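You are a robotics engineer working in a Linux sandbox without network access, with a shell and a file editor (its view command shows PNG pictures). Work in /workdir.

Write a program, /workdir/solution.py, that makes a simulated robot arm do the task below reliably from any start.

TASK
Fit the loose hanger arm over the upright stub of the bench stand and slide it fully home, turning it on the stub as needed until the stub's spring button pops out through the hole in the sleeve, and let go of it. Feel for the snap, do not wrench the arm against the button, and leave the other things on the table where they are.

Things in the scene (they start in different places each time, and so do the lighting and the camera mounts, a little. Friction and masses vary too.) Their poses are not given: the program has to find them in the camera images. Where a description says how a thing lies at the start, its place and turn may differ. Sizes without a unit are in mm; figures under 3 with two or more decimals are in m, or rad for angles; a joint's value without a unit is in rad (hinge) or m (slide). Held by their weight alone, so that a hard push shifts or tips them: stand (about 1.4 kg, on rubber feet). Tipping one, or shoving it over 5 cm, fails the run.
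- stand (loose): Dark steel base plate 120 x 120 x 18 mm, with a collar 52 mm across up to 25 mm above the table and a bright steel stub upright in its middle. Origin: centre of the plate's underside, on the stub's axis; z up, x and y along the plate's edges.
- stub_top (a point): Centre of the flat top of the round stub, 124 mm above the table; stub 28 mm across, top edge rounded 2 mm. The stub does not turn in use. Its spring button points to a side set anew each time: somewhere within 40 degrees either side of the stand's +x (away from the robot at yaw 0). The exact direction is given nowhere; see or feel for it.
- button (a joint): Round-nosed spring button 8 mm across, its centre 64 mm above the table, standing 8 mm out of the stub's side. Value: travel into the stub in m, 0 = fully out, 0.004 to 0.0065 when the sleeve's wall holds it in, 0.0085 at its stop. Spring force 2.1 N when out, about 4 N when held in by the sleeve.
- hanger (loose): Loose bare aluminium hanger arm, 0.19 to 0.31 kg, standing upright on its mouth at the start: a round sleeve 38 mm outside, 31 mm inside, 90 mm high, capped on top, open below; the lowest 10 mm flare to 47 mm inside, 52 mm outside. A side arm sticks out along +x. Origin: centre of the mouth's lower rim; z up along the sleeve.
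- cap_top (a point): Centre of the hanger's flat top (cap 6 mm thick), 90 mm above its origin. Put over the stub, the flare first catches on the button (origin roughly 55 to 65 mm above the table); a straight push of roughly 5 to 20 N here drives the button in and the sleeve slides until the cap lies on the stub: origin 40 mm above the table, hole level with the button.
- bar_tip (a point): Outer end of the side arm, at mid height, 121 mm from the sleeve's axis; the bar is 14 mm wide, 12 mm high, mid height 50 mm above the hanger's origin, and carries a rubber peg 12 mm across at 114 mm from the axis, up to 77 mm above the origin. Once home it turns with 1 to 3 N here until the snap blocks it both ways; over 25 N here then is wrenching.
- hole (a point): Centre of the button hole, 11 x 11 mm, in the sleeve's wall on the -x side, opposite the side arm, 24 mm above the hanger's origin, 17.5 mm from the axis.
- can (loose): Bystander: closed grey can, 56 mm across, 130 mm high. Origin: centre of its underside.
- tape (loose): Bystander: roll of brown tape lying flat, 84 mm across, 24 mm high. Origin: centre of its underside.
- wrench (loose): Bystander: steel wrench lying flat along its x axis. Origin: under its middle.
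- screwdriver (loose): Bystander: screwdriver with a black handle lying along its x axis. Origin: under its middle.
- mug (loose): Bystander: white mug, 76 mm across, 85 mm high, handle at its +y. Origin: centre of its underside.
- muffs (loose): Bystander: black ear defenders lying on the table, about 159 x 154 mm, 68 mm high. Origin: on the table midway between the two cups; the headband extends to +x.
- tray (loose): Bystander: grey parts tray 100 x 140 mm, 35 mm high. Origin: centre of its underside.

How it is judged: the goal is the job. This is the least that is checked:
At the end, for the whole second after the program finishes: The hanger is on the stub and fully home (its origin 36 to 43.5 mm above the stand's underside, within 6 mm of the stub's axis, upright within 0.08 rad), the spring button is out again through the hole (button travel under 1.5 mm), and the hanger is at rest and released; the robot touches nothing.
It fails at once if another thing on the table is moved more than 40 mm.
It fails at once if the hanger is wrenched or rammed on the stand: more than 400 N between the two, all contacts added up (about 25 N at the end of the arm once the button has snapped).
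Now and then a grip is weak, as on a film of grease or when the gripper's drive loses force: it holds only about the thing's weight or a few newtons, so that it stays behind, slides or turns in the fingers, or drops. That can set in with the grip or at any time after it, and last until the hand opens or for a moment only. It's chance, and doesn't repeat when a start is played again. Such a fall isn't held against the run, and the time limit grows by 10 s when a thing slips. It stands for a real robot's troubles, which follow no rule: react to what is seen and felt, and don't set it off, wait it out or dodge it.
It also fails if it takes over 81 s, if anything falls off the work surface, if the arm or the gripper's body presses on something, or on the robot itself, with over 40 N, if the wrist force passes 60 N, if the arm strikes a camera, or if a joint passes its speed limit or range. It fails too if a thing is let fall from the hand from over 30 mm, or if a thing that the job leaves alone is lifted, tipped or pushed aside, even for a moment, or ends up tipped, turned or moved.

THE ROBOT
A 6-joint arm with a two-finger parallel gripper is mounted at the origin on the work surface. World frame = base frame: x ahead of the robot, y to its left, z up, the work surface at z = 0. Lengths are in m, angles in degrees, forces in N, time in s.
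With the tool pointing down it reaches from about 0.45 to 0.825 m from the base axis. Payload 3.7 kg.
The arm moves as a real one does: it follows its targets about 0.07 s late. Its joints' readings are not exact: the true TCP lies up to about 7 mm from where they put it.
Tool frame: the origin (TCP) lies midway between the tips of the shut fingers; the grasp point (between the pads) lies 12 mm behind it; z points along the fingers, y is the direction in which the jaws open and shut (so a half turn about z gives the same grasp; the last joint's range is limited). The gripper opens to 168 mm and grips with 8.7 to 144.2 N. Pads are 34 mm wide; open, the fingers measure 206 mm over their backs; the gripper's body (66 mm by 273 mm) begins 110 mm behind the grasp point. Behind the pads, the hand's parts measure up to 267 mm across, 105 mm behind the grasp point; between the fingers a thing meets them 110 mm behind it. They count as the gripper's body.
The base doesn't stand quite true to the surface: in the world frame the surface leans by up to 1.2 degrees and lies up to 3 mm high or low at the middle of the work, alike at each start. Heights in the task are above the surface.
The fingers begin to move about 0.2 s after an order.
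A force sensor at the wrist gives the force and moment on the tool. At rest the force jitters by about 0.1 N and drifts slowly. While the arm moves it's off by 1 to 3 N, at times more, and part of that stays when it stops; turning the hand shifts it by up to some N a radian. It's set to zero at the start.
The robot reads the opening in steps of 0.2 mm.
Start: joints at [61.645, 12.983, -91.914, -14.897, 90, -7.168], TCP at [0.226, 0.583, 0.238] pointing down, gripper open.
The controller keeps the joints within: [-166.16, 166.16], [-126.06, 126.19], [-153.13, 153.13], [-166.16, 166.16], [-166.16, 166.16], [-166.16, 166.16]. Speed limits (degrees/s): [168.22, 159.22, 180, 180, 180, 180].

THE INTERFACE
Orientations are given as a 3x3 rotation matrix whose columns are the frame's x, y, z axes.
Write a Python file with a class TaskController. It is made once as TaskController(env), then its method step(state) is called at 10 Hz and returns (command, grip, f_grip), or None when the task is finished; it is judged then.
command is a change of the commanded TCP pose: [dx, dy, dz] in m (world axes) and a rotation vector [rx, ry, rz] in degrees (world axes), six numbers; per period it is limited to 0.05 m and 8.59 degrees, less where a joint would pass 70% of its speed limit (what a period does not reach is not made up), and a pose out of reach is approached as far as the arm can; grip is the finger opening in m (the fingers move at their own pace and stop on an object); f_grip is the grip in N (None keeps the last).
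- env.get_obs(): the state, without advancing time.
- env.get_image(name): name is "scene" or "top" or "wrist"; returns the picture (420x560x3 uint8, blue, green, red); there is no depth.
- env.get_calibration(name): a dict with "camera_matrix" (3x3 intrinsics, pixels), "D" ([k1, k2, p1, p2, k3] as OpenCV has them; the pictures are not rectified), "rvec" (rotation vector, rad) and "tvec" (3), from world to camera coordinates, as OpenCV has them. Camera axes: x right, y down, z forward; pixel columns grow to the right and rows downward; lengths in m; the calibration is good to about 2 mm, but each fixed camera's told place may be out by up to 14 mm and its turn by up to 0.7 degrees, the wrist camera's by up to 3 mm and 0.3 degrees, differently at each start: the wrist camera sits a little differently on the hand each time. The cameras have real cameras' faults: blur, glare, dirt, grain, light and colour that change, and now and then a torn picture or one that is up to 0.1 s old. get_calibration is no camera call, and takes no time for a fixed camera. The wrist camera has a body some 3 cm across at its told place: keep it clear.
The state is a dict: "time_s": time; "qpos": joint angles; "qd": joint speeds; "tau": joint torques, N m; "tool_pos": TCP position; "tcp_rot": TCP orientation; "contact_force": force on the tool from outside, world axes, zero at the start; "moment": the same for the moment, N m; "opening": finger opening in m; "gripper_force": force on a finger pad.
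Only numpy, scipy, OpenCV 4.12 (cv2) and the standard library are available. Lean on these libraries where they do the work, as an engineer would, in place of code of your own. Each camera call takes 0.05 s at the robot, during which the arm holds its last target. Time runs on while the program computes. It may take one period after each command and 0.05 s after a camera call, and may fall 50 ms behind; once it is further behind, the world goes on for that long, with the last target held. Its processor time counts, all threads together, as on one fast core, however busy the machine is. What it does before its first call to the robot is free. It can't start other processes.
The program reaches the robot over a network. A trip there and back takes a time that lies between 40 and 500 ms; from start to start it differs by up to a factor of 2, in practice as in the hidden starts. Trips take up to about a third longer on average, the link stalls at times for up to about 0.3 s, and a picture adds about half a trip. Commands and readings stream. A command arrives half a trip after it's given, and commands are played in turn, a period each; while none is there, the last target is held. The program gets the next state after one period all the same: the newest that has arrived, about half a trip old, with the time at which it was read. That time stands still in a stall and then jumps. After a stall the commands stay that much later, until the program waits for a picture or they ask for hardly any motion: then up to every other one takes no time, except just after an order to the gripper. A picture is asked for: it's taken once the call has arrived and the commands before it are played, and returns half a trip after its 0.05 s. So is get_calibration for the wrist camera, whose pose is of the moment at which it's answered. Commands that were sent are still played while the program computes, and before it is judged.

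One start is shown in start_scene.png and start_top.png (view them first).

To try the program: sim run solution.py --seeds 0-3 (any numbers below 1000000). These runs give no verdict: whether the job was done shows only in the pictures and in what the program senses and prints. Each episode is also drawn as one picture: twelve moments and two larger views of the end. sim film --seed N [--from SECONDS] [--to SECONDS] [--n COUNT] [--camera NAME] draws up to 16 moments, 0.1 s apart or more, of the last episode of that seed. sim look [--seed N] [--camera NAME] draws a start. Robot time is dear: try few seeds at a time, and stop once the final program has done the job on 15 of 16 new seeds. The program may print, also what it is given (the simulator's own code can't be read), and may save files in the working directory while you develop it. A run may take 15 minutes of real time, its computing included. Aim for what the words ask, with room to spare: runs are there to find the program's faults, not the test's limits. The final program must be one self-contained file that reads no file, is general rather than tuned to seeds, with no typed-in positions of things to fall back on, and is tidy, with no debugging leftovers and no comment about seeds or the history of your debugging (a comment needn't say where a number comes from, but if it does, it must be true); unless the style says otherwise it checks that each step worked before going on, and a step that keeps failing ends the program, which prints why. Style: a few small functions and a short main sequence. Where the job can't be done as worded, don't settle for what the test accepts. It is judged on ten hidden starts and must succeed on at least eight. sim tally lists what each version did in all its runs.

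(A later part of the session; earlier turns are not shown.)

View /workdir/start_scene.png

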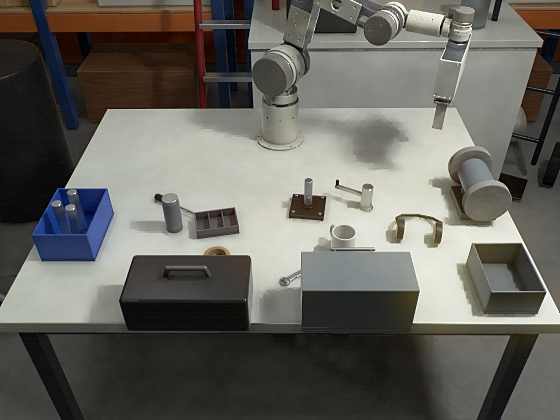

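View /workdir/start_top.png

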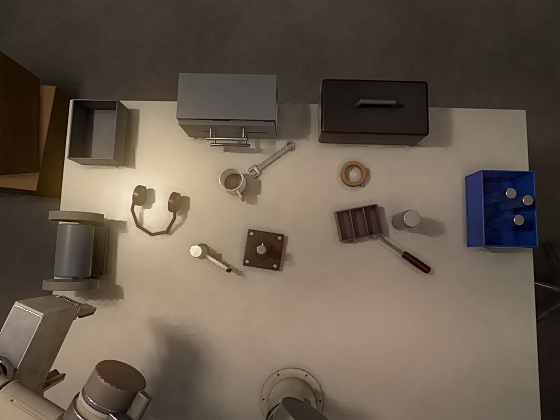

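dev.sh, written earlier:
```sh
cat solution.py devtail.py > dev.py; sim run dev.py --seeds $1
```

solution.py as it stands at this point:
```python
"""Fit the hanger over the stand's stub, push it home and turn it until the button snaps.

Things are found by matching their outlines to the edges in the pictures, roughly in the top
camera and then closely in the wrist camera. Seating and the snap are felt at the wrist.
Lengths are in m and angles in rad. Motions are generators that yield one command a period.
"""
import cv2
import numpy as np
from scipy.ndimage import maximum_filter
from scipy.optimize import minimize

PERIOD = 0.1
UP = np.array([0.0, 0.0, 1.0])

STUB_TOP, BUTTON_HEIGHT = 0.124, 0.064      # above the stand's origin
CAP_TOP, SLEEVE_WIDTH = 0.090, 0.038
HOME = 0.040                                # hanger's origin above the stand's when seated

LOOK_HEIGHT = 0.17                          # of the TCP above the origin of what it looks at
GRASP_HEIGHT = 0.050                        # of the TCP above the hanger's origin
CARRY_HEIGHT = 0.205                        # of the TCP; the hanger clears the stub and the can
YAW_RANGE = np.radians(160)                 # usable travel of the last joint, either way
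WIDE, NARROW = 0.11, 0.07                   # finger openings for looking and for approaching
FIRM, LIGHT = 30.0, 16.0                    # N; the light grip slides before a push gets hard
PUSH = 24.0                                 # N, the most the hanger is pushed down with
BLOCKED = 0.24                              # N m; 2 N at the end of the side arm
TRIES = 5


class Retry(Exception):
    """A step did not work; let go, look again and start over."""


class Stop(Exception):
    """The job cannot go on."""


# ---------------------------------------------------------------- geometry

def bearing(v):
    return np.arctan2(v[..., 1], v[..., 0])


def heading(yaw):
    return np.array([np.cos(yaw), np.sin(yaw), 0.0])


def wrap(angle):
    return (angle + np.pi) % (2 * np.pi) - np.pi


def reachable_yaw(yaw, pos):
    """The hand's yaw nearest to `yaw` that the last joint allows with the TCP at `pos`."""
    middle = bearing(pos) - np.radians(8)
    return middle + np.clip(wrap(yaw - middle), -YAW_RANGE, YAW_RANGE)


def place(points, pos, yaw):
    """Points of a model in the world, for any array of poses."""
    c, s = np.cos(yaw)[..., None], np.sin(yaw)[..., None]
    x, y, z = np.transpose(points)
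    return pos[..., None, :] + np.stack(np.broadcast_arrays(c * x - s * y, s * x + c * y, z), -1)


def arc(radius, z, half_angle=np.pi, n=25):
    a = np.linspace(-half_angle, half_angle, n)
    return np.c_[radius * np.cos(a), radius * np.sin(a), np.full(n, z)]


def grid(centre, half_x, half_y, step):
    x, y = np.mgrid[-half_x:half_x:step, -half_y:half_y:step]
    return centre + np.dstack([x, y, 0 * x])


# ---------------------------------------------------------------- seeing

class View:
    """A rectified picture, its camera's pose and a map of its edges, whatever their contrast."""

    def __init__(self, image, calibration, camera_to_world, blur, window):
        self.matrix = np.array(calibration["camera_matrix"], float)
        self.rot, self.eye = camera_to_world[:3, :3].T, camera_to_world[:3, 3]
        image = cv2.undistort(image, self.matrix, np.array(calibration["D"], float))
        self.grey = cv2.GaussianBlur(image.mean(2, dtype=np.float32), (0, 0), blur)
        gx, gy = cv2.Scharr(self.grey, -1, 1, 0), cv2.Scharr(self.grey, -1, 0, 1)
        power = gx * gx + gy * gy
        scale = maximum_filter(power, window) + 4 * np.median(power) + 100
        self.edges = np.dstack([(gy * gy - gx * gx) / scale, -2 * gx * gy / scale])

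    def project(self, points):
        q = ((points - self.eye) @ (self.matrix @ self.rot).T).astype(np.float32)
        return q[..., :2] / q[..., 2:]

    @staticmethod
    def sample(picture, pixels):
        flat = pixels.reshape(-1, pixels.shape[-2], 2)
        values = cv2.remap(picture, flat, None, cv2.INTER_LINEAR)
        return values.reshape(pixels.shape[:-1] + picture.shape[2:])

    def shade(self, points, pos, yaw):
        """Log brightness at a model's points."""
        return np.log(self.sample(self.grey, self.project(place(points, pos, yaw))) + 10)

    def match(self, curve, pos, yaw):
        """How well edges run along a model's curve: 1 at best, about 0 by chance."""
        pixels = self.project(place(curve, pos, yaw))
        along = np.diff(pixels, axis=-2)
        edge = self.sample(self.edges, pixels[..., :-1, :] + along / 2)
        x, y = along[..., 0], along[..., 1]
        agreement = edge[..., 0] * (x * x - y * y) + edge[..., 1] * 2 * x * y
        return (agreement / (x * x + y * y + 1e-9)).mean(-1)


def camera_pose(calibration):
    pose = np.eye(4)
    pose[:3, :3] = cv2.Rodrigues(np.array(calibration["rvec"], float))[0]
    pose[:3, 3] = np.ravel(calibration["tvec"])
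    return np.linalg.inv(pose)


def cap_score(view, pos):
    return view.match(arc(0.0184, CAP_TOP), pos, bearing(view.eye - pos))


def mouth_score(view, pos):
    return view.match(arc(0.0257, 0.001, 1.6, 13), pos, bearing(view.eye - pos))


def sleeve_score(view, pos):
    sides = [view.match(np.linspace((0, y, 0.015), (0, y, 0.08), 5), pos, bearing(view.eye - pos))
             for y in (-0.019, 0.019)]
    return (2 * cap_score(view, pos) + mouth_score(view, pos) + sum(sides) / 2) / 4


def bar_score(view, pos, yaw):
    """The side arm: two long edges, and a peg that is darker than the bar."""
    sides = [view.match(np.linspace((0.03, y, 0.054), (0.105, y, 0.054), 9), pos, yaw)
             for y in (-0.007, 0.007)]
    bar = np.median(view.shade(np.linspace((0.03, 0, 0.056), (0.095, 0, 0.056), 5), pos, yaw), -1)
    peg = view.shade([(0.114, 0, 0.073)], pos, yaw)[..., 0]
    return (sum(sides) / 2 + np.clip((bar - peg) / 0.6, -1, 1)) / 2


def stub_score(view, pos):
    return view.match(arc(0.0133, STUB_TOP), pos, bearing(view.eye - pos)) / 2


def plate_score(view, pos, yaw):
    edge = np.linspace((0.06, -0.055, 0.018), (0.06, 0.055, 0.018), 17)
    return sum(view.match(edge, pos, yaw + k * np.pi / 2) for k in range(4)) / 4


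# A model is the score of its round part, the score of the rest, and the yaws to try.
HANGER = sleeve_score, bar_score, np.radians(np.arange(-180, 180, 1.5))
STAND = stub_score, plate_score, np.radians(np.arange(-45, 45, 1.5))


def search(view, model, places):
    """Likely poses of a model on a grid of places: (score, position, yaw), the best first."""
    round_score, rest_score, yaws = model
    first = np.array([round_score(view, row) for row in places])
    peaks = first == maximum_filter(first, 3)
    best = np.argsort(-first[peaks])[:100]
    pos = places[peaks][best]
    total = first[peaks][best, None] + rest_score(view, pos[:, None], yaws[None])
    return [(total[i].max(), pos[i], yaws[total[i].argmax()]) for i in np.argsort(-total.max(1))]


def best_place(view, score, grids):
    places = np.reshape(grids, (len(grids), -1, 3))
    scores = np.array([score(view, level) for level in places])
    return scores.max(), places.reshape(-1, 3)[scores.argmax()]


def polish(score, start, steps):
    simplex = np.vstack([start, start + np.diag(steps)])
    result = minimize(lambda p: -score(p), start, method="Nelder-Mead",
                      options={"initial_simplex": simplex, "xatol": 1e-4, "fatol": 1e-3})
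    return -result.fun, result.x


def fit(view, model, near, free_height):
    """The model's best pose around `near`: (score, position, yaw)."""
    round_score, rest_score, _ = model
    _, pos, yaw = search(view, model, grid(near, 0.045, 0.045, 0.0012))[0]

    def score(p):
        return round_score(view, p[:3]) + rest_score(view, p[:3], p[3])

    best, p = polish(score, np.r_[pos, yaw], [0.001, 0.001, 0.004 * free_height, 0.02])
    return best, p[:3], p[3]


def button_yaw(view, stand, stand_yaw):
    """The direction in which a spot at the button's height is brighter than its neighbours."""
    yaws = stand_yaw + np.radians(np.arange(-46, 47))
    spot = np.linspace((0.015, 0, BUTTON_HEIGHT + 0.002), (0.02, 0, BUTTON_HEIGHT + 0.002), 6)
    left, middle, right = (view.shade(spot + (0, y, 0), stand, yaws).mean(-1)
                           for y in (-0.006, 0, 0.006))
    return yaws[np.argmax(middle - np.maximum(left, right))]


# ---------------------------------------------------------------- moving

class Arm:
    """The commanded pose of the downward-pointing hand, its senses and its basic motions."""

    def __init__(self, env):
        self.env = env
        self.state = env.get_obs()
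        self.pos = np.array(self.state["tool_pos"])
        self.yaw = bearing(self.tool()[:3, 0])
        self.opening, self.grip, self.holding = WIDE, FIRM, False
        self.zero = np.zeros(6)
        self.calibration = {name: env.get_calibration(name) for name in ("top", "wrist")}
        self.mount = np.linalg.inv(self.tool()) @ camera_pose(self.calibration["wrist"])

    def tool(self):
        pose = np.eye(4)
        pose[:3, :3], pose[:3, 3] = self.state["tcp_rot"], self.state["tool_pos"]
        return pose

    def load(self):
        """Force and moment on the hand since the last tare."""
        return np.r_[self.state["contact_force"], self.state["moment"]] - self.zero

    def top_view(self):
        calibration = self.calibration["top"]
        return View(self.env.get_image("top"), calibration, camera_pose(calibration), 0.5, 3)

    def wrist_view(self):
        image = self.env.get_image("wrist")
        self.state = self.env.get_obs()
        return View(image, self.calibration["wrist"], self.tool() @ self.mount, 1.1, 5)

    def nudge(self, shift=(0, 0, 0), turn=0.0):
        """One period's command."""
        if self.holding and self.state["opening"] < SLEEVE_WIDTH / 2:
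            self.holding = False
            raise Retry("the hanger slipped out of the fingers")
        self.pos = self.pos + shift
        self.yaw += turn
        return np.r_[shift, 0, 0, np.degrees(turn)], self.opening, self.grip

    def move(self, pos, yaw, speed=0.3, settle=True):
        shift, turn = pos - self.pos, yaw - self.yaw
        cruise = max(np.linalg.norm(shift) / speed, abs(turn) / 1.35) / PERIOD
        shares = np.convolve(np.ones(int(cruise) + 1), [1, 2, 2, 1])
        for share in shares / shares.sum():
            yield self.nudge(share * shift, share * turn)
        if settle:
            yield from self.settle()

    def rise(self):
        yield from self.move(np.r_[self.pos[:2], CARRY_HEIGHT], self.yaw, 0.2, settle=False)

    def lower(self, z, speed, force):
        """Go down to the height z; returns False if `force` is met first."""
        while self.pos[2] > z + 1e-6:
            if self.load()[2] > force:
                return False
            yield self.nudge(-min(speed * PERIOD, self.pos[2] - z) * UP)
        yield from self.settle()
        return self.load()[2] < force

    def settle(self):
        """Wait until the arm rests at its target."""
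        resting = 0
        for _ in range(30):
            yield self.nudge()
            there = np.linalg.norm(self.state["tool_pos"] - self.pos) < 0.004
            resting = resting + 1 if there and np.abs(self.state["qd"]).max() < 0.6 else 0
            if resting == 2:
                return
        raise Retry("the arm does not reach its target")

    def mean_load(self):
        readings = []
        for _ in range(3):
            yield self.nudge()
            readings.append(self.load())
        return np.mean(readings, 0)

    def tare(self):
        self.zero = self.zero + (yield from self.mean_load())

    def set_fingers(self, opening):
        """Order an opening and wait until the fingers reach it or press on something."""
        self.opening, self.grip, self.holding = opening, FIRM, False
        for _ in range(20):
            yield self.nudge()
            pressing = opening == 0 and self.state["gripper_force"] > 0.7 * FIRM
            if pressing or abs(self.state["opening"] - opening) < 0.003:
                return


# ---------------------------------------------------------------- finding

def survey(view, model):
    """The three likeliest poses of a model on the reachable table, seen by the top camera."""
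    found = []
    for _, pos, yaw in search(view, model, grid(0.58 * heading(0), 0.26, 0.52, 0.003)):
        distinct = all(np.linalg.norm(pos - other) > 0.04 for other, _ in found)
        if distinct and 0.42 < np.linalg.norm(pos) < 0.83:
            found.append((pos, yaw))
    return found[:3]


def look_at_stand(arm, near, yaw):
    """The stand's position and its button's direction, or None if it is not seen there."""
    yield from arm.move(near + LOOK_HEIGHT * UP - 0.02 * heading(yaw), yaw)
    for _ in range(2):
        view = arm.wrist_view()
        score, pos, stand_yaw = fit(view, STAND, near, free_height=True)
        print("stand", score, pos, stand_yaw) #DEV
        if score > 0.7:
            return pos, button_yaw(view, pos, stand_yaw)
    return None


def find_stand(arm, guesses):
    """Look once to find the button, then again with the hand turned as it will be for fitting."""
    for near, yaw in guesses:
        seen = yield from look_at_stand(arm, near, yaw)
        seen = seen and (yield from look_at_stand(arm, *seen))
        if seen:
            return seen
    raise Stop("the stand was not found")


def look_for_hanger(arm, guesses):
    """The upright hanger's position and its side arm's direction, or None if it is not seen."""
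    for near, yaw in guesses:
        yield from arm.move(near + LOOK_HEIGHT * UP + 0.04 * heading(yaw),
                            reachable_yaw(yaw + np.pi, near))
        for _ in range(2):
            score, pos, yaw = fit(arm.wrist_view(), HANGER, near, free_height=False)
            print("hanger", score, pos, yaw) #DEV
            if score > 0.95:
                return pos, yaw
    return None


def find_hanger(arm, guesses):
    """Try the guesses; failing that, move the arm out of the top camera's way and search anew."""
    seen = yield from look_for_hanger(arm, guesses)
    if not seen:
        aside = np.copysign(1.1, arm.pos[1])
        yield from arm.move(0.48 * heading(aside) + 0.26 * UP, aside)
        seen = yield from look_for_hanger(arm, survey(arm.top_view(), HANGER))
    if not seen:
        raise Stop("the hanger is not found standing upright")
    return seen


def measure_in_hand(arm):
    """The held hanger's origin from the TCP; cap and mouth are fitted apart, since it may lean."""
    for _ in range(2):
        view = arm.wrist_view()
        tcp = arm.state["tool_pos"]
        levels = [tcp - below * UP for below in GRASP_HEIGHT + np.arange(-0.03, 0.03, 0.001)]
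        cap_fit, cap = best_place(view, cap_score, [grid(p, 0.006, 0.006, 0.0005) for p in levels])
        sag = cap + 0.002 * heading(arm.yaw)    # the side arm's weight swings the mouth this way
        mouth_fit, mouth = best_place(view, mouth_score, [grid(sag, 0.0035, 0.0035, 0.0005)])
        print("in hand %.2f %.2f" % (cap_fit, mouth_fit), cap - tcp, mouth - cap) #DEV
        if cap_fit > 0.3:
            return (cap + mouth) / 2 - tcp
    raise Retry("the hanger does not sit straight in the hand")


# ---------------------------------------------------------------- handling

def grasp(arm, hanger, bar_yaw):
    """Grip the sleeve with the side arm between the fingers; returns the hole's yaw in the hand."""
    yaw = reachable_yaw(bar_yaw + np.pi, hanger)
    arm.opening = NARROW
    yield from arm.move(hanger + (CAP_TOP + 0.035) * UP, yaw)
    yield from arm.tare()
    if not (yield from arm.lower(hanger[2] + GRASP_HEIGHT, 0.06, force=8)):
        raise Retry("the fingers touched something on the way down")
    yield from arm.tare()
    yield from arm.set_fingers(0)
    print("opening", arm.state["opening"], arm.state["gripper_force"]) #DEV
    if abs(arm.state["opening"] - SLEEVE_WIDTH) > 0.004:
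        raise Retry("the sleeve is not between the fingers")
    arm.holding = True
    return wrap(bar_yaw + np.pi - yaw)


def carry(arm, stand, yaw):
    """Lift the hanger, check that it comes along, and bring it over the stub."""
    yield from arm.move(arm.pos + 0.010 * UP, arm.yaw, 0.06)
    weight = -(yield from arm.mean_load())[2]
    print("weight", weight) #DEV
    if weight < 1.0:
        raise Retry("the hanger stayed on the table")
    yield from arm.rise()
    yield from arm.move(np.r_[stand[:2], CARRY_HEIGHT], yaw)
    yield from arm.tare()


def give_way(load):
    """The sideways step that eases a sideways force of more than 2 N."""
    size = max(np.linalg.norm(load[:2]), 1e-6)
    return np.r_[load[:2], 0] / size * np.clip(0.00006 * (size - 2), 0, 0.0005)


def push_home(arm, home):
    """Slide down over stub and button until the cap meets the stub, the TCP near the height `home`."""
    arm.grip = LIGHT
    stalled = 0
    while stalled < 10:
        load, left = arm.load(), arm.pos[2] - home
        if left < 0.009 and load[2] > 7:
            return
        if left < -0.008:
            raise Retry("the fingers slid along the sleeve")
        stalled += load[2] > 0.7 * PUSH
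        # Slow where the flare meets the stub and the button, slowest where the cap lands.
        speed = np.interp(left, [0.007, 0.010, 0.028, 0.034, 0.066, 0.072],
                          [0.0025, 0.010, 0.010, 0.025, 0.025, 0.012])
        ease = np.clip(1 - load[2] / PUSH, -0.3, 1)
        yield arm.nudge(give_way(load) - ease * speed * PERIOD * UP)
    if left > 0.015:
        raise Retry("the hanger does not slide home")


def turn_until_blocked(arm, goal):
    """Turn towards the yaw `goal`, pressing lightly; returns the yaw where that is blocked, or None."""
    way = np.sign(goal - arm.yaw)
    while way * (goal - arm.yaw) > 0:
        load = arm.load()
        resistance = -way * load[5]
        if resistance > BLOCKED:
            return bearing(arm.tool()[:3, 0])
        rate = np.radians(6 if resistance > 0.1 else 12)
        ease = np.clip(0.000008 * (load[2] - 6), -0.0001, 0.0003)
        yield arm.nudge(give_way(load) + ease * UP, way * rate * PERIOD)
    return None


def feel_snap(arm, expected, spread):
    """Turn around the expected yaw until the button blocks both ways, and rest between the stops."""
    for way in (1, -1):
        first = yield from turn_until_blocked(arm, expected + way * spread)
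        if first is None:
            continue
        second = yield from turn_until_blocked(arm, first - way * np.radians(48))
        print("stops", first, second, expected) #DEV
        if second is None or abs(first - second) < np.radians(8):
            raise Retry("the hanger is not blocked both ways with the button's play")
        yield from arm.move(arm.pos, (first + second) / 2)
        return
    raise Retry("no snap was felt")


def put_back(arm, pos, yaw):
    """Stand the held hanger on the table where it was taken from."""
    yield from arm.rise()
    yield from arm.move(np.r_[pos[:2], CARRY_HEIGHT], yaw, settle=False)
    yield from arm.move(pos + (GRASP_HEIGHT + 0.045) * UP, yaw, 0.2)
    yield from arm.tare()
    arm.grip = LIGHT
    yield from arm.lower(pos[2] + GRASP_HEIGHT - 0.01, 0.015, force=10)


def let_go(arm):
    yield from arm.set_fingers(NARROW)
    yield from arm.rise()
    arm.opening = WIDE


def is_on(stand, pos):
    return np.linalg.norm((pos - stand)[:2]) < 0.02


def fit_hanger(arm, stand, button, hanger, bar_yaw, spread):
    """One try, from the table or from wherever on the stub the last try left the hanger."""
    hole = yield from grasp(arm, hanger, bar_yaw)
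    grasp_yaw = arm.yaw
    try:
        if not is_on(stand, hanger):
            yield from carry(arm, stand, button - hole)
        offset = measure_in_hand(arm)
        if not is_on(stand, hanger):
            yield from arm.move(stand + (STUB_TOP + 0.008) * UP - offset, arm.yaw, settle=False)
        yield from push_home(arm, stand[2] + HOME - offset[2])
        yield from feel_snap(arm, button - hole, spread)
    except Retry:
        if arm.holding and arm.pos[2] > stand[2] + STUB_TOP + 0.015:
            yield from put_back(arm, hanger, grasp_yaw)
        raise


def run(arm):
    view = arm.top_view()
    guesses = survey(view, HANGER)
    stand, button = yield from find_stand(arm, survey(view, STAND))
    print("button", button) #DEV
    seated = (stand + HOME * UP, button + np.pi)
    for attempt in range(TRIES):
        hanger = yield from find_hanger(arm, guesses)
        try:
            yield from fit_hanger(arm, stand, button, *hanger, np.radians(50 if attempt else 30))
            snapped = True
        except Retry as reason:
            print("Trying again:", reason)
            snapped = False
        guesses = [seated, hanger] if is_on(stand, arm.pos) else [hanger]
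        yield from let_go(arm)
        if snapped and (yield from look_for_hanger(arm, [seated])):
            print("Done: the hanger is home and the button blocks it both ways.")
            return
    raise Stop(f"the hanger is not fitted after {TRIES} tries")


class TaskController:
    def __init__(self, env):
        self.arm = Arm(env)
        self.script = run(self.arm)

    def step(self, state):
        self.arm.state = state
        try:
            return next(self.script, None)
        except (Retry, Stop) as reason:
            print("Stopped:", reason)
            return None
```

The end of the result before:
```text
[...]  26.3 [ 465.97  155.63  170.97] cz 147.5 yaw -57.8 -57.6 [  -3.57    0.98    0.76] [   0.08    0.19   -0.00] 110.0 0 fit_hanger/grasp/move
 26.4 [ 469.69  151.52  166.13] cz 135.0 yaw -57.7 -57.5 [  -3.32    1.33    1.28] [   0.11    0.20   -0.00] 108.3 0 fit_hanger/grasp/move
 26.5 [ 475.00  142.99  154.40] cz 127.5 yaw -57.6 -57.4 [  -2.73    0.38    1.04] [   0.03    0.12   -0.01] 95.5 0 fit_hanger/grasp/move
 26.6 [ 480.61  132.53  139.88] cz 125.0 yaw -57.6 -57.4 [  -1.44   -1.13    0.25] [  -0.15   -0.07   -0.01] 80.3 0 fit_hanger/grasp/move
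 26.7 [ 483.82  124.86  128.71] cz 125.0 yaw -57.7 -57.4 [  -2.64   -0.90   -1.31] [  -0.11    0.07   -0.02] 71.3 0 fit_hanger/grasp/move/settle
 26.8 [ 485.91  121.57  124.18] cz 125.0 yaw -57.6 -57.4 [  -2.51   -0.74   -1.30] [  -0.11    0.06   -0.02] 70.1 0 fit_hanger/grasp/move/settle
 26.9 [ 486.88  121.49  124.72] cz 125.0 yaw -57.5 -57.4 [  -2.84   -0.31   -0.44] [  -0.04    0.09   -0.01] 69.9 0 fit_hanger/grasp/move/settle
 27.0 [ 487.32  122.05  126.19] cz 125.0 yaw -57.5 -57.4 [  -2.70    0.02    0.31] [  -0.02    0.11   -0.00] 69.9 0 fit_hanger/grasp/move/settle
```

```bash
cd /workdir; python3 - <<'E'
s=open('solution.py').read()
def rep(a,b):
    global s
    assert s.count(a)==1,a
    s=s.replace(a,b)
def between(a,b,new):
    global s
    i=s.index(a); j=s.index(b,i); s=s[:i]+new+s[j:]
rep('CARRY_HEIGHT = 0.205 ','CARRY_HEIGHT = 0.215 ')
rep('TRIES = 5\n','TRIES = 4\nLAST_START = 66.0                           # s; later there is no time for another try\n')
rep('import cv2\n','from collections import namedtuple\n\nimport cv2\n')
rep('''

class Retry(''','''
Stand = namedtuple("Stand", "pos yaw button")       # button: the yaw in which the button is seen
Hanger = namedtuple("Hanger", "pos yaw")            # yaw: that of the side arm


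class Retry(''')
rep('''        self.opening, self.grip, self.holding = opening, FIRM, False
''','''        self.opening, self.holding = opening, False
''')
rep('> 0.7 * FIRM','> 0.7 * self.grip')
rep('0.26, 0.52, 0.003','0.24, 0.48, 0.003'); rep('0.58 * heading(0)','0.55 * heading(0)'); rep('< 0.83:','< 0.77:')
rep('found.append((pos, yaw))','found.append((pos, yaw))')
between('def look_at_stand','def measure_in_hand','''def look_for_stand(arm, near, yaw):
    """The stand, once two looks agree; the later is taken with the hand turned as for fitting."""
    last = None
    for _ in range(4):
        yield from arm.move(near + LOOK_HEIGHT * UP - 0.02 * heading(yaw), yaw)
        view = arm.wrist_view()
        score, pos, plate_yaw = fit(view, STAND, near, free_height=True)
        print("stand", score, pos, plate_yaw) #DEV
        if score < 0.7:
            continue
        near, yaw = pos, button_yaw(view, pos, plate_yaw)
        if last is not None and np.linalg.norm((pos - last)[:2]) < 0.004:
            return Stand(pos, plate_yaw, yaw)
        last = pos
    return None


def look_for_hanger(arm, near, yaw):
    """The upright hanger, seen with the hand turned as for gripping, or None."""
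    yield from arm.move(near + LOOK_HEIGHT * UP + 0.04 * heading(yaw),
                        reachable_yaw(yaw + np.pi, near))
    for _ in range(2):
        score, pos, yaw = fit(arm.wrist_view(), HANGER, near, free_height=False)
        print("hanger", score, pos, yaw) #DEV
        if score > 1.0:
            return Hanger(pos, yaw)
    return None


def find(arm, name, model, look, guesses):
    """Look at each guess; failing that, move out of the top camera's way and search anew."""
    for anew in (False, True):
        if anew:
            aside = np.copysign(1.1, arm.pos[1])
            yield from arm.move(0.48 * heading(aside) + 0.26 * UP, aside)
            guesses = survey(arm.top_view(), model)
        for guess in guesses:
            seen = yield from look(arm, *guess)
            if seen:
                return seen
    raise Stop(f"the {name} is not found standing upright")


''')
between('def grasp','def give_way','''def grasp(arm, hanger):
    """Grip the sleeve with the side arm between the fingers; returns the hole's yaw in the hand."""
    yaw = reachable_yaw(hanger.yaw + np.pi, hanger.pos)
    arm.opening, arm.grip = NARROW, FIRM
    yield from arm.move(hanger.pos + (CAP_TOP + 0.035) * UP, yaw)
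    yield from arm.tare()
    if not (yield from arm.lower(hanger.pos[2] + GRASP_HEIGHT, 0.06, force=8)):
        raise Retry("the fingers touched something on the way down")
    yield from arm.tare()
    yield from arm.set_fingers(0)
    if abs(arm.state["opening"] - SLEEVE_WIDTH) > 0.004:
        raise Retry("the sleeve is not between the fingers")
    arm.holding = True
    return wrap(hanger.yaw + np.pi - yaw)


def carry(arm, stand, yaw):
    """Lift the hanger, check that it comes along, and hold its mouth just over the stub.

    Returns the hanger's origin from the TCP.
    """
    yield from arm.move(arm.pos + 0.010 * UP, arm.yaw, 0.06)
    weight = -(yield from arm.mean_load())[2]
    print("weight", weight) #DEV
    if weight < 1.0:
        raise Retry("the hanger stayed on the table")
    yield from arm.rise()
    yield from arm.move(np.r_[stand.pos[:2], CARRY_HEIGHT], yaw)
    yield from arm.tare()
    offset = measure_in_hand(arm)
    yield from arm.move(stand.pos + (STUB_TOP + 0.008) * UP - offset, yaw, 0.1, settle=False)
    return offset


''')
rep('''"""Slide down over stub and button until the cap meets the stub, the TCP near the height `home`."""''','''"""Slide down over stub and button until the cap lands, with the TCP near the height `home`."""''')
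rep('''"""Turn towards the yaw `goal`, pressing lightly; returns the yaw where that is blocked, or None."""''','''"""Turn towards the yaw `goal`, pressing lightly; returns the yaw of a stop, or None."""''')
between('def feel_snap','class TaskController','''def feel_snap(arm, stand, hole):
    """Turn over the button's range until it blocks both ways, and rest between the two stops."""
    ends = np.r_[stand.yaw + np.radians([-40, 40]), stand.button + np.radians([-30, 30])] - hole
    for way, end in ((1, ends.max()), (-1, ends.min())):
        first = yield from turn_until_blocked(arm, end)
        if first is None:
            continue
        second = yield from turn_until_blocked(arm, first - way * np.radians(48))
        print("stops", first, second, stand.button - hole) #DEV
        if second is None or abs(first - second) < np.radians(8):
            raise Retry("the hanger is not blocked both ways with the button's play")
        yield from arm.move(arm.pos, (first + second) / 2)
        return
    raise Retry("no snap was felt")


def put_back(arm, pos, yaw):
    """Stand the held hanger on the table where it was taken from."""
    yield from arm.rise()
    yield from arm.move(np.r_[pos[:2], CARRY_HEIGHT], yaw, settle=False)
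    yield from arm.move(pos + (GRASP_HEIGHT + 0.035) * UP, yaw, 0.2)
    arm.grip = LIGHT
    yield from arm.tare()
    yield from arm.lower(pos[2] + GRASP_HEIGHT, 0.009, force=5)


def let_go(arm):
    yield from arm.set_fingers(NARROW)
    yield from arm.rise()
    arm.opening = WIDE


def is_over(stand, pos):
    return np.linalg.norm((pos - stand.pos)[:2]) < 0.02


# ---------------------------------------------------------------- the job

def fit_hanger(arm, stand, hanger):
    """One try, from the table or from wherever on the stub the last try left the hanger."""
    hole = yield from grasp(arm, hanger)
    grasp_yaw = arm.yaw
    try:
        if is_over(stand, hanger.pos):
            offset = measure_in_hand(arm)
        else:
            offset = yield from carry(arm, stand, stand.button - hole)
        yield from push_home(arm, stand.pos[2] + HOME - offset[2])
        yield from feel_snap(arm, stand, hole)
    except Retry:
        too_high_to_let_go = arm.pos[2] > stand.pos[2] + STUB_TOP + 0.015
        if arm.holding and too_high_to_let_go:
            yield from put_back(arm, hanger.pos, grasp_yaw)
        raise


def run(arm):
    view = arm.top_view()
    guesses = survey(view, HANGER)
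    stand = yield from find(arm, "stand", STAND, look_for_stand, survey(view, STAND))
    seated = Hanger(stand.pos + HOME * UP, stand.button + np.pi)
    for _ in range(TRIES):
        hanger = yield from find(arm, "hanger", HANGER, look_for_hanger, guesses)
        try:
            yield from fit_hanger(arm, stand, hanger)
            snapped = True
        except Retry as reason:
            print(f"At {arm.state['time_s']:.0f} s {reason}.")
            snapped = False
        guesses = [seated, hanger] if is_over(stand, arm.pos) else [hanger]
        yield from let_go(arm)
        if snapped and (yield from look_for_hanger(arm, *seated)):
            print("Done: the hanger is home and the button blocks it both ways.")
            return
        if arm.state["time_s"] > LAST_START:
            raise Stop("there is no time for another try")
    raise Stop(f"the hanger is not fitted after {TRIES} tries")


''')
s=s.replace("print(f\"At {arm.state['time_s']:.0f} s {reason}.\")",'print("Try failed:", reason)')
open('work.py','w').write(s)
E
grep -v '#DEV' work.py > solution.py; sed -i 's/cat solution.py/cat work.py/' dev.sh; python3 -m pyflakes solution.py 2>/dev/null; wc -l solution.py; awk 'length>100' solution.py
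sim run solution.py --seeds 100-107 | grep -v -e printed
```

```text
534 solution.py
seed 100: ran (37.98 s, 0.72 s of it while the program computed)
  peaks (forces smoothed over 0.04 s; joint_speed as a share of its limit): {'wrist_N': 12.58, 'joint_speed': 0.36}
    Done: the hanger is home and the button blocks it both ways.
seed 101: ran (35.45 s, 0.72 s of it while the program computed)
  peaks (forces smoothed over 0.04 s; joint_speed as a share of its limit): {'wrist_N': 9.47, 'joint_speed': 0.31}
    Done: the hanger is home and the button blocks it both ways.
seed 102: ran (34.19 s, 0.69 s of it while the program computed)
  peaks (forces smoothed over 0.04 s; joint_speed as a share of its limit): {'wrist_N': 10.5, 'joint_speed': 0.55}
    Done: the hanger is home and the button blocks it both ways.
seed 103: ran (37.83 s, 0.88 s of it while the program computed)
  peaks (forces smoothed over 0.04 s; joint_speed as a share of its limit): {'wrist_N': 13.11, 'joint_speed': 0.55}
    Done: the hanger is home and the button blocks it both ways.
seed 104: ran (37.71 s, 0.69 s of it while the program computed)
  peaks (forces smoothed over 0.04 s; joint_speed as a share of its limit): {'wrist_N': 14.16, 'joint_speed': 0.34}
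    Done: the hanger is home and the button blocks it both ways.
seed 105: ran (38.03 s, 0.67 s of it while the program computed)
  peaks (forces smoothed over 0.04 s; joint_speed as a share of its limit): {'wrist_N': 19.37, 'joint_speed': 0.58}
    Done: the hanger is home and the button blocks it both ways.
seed 106: ran (37.58 s, 0.69 s of it while the program computed)
  peaks (forces smoothed over 0.04 s; joint_speed as a share of its limit): {'wrist_N': 14.58, 'joint_speed': 0.53}
    Done: the hanger is home and the button blocks it both ways.
seed 107: ran (38.19 s, 0.69 s of it while the program computed)
  peaks (forces smoothed over 0.04 s; joint_speed as a share of its limit): {'wrist_N': 13.96, 'joint_speed': 0.35}
    Done: the hanger is home and the button blocks it both ways.
seed 100 drawn, picture: /workdir/pics/film_40_100.png
seed 101 drawn, picture: /workdir/pics/film_40_101.png
seed 102 drawn, picture: /workdir/pics/film_40_102.png
seed 103 drawn, picture: /workdir/pics/film_40_103.png
seed 104 drawn, picture: /workdir/pics/film_40_104.png
seed 105 drawn, picture: /workdir/pics/film_40_105.png
seed 106 drawn, picture: /workdir/pics/film_40_106.png
seed 107 drawn, picture: /workdir/pics/film_40_107.png
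8 run
```

```bash
cd /workdir; sim run solution.py --seeds 108-115 | grep -v -e printed; python3 -c "
import cv2,numpy as np,glob
o=[]
for s in range(100,116):
    f=sorted(glob.glob(f'pics/film_*_{s}.png'))[-1]; im=cv2.imread(f)[675:,:600]
    c=cv2.resize(im[110:290,220:400],None,fx=2.4,fy=2.4,interpolation=cv2.INTER_CUBIC); c=cv2.normalize(c,None,0,255,cv2.NORM_MINMAX); cv2.putText(c,str(s),(5,20),0,.7,(0,0,255),2); o.append(c)
cv2.imwrite('t.png',np.vstack([np.hstack(o[i:i+4]) for i in range(0,16,4)]))"
```

View /workdir/t.png

```text
seed 108: ran (37.54 s, 0.8 s of it while the program computed)
  peaks (forces smoothed over 0.04 s; joint_speed as a share of its limit): {'wrist_N': 9.71, 'joint_speed': 0.29}
    Done: the hanger is home and the button blocks it both ways.
seed 109: ran (40.42 s, 0.78 s of it while the program computed)
  peaks (forces smoothed over 0.04 s; joint_speed as a share of its limit): {'wrist_N': 12.45, 'joint_speed': 0.56}
    Done: the hanger is home and the button blocks it both ways.
seed 110: ran (38.88 s, 0.76 s of it while the program computed)
  peaks (forces smoothed over 0.04 s; joint_speed as a share of its limit): {'wrist_N': 12.79, 'joint_speed': 0.43}
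    Done: the hanger is home and the button blocks it both ways.
seed 111: ran (37.58 s, 0.69 s of it while the program computed)
  peaks (forces smoothed over 0.04 s; joint_speed as a share of its limit): {'wrist_N': 9.89, 'joint_speed': 0.42}
    Done: the hanger is home and the button blocks it both ways.
seed 112: ran (39.94 s, 0.65 s of it while the program computed)
  peaks (forces smoothed over 0.04 s; joint_speed as a share of its limit): {'wrist_N': 11.41, 'joint_speed': 0.5}
    Done: the hanger is home and the button blocks it both ways.
seed 113: ran (38.07 s, 0.71 s of it while the program computed)
  peaks (forces smoothed over 0.04 s; joint_speed as a share of its limit): {'wrist_N': 16.63, 'joint_speed': 0.57}
    Done: the hanger is home and the button blocks it both ways.
seed 114: ran (38.67 s, 0.76 s of it while the program computed)
  peaks (forces smoothed over 0.04 s; joint_speed as a share of its limit): {'wrist_N': 12.43, 'joint_speed': 0.44}
    Done: the hanger is home and the button blocks it both ways.
seed 115: ran (37.83 s, 0.68 s of it while the program computed)
  peaks (forces smoothed over 0.04 s; joint_speed as a share of its limit): {'wrist_N': 10.31, 'joint_speed': 0.52}
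    Done: the hanger is home and the button blocks it both ways.
seed 108 drawn, picture: /workdir/pics/film_48_108.png
seed 109 drawn, picture: /workdir/pics/film_48_109.png
seed 110 drawn, picture: /workdir/pics/film_48_110.png
seed 111 drawn, picture: /workdir/pics/film_48_111.png
seed 112 drawn, picture: /workdir/pics/film_48_112.png
seed 113 drawn, picture: /workdir/pics/film_48_113.png
seed 114 drawn, picture: /workdir/pics/film_48_114.png
seed 115 drawn, picture: /workdir/pics/film_48_115.png
8 run
```

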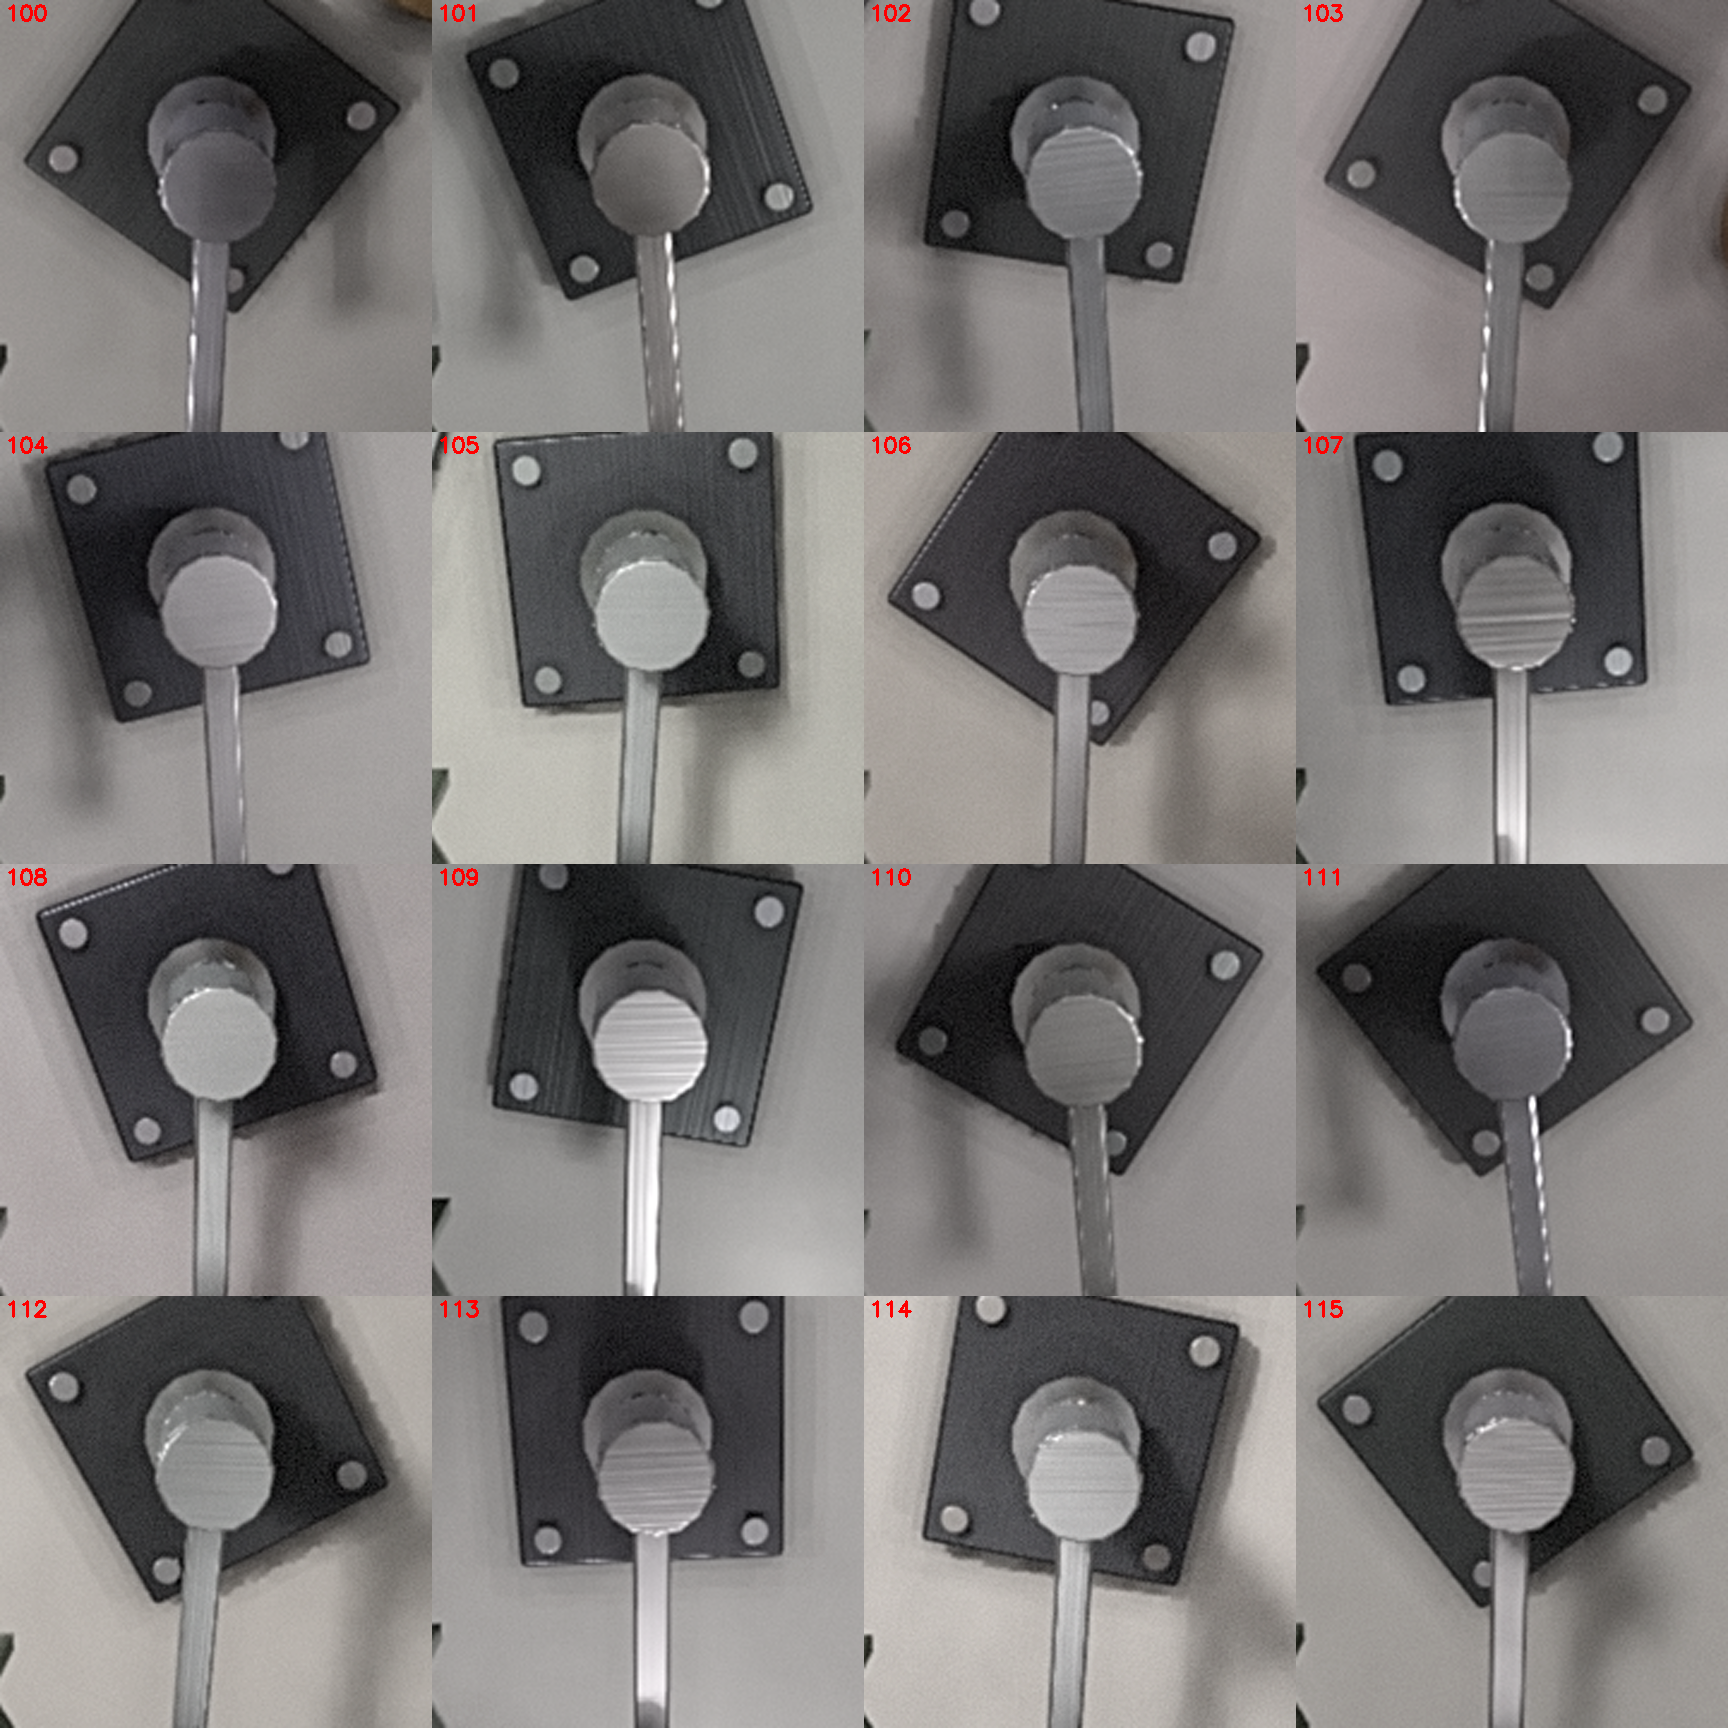

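```bash
cd /workdir; (cat solution.py devtail.py; cat <<'E'
_m=measure_in_hand; _c=[]
def measure_in_hand(arm):
    _c.append(1)
    if len(_c)==1: raise Retry('forced')
    return _m(arm)
_T2=TaskController
class TaskController(_T2):
    n=0
    def step(s,st):
        out=super().step(st)
        if out is None: return out
        if s.n or 'push_home' in s.log[-1][3]: s.n+=1
        return (out[0],.042,out[2]) if 3<=s.n<9 else out
E
) > exp.py; sim run exp.py --seeds 28; python3 -c "
import cv2,numpy as np,glob
o=[]
for s in range(100,116):
    im=cv2.imread(sorted(glob.glob(f'pics/film_*_{s}.png'))[-1]); a=im[70:180,:300]; b=im[520:630,900:]
    g=[cv2.cvtColor(x,6) for x in(a,b)]; o.append(cv2.resize(np.dstack([g[0],g[1],g[0]]),None,fx=1.6,fy=1.6,interpolation=2))
cv2.imwrite('t.png',np.vstack([np.hstack(o[i:i+4]) for i in range(0,16,4)]))"; sim tally; grep -n -i -e DEV -e seed -e 'open(' solution.py
```

View /workdir/t.png

```text
seed 28: ran (56.95 s, 1.04 s of it while the program computed)
  peaks (forces smoothed over 0.04 s; joint_speed as a share of its limit): {'wrist_N': 14.68, 'joint_speed': 0.44}
  printed:
    log 216511367
    Try failed: forced
    Try failed: the hanger slipped out of the fingers
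    Done: the hanger is home and the button blocks it both ways.
seed 28 drawn, picture: /workdir/pics/film_49_28.png
1 run
version 1, probe0.py: 1 runs, on seeds 0; peak wrist force 0 N, highest fall 0 mm, largest shift of a thing to be left alone 0 mm
version 2, probe1.py: 3 runs, on seeds 0-2; peak wrist force 2 N, highest fall 0 mm, largest shift of a thing to be left alone 0 mm
version 3, dev.py: 1 runs, on seeds 0; peak wrist force 18 N, highest fall 0 mm, largest shift of a thing to be left alone 0 mm
version 4, exp.py: 3 runs, on seeds 1-3; peak wrist force 54 N, highest fall 0 mm, largest shift of a thing to be left alone 0 mm
version 5, dev.py: 6 runs, on seeds 4-9; peak wrist force 28 N, highest fall 0 mm, largest shift of a thing to be left alone 0 mm
version 6, dev.py: 12 runs, on seeds 10-21; peak wrist force 14 N, highest fall 0 mm, largest shift of a thing to be left alone 0 mm
version 7, exp.py: 3 runs, on seeds 22-24; peak wrist force 7 N, highest fall 125 mm, largest shift of a thing to be left alone 0 mm
version 8, exp.py: 2 runs, on seeds 25-26; peak wrist force 18 N, highest fall 26 mm, largest shift of a thing to be left alone 0 mm
version 9, exp.py: 1 runs, on seeds 27; peak wrist force 49 N, highest fall 0 mm, largest shift of a thing to be left alone 0 mm
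version 10, solution.py as it stands: 16 runs, on seeds 100-115; peak wrist force 19 N, highest fall 0 mm, largest shift of a thing to be left alone 0 mm
version 11, exp.py: 1 runs, on seeds 28; peak wrist force 15 N, highest fall 53 mm, largest shift of a thing to be left alone 0 mm
```

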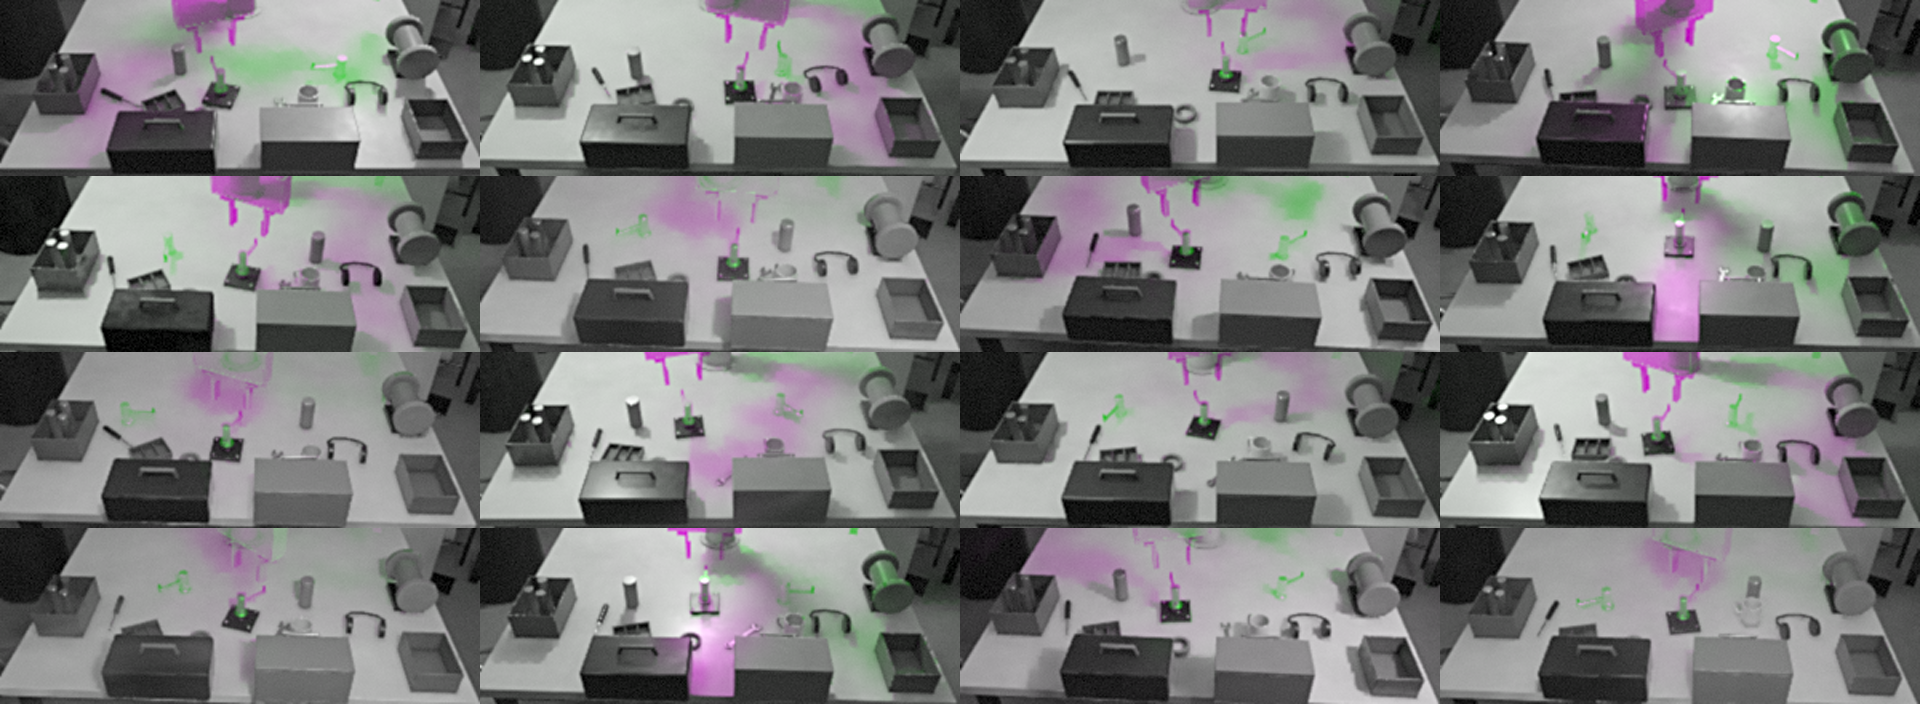

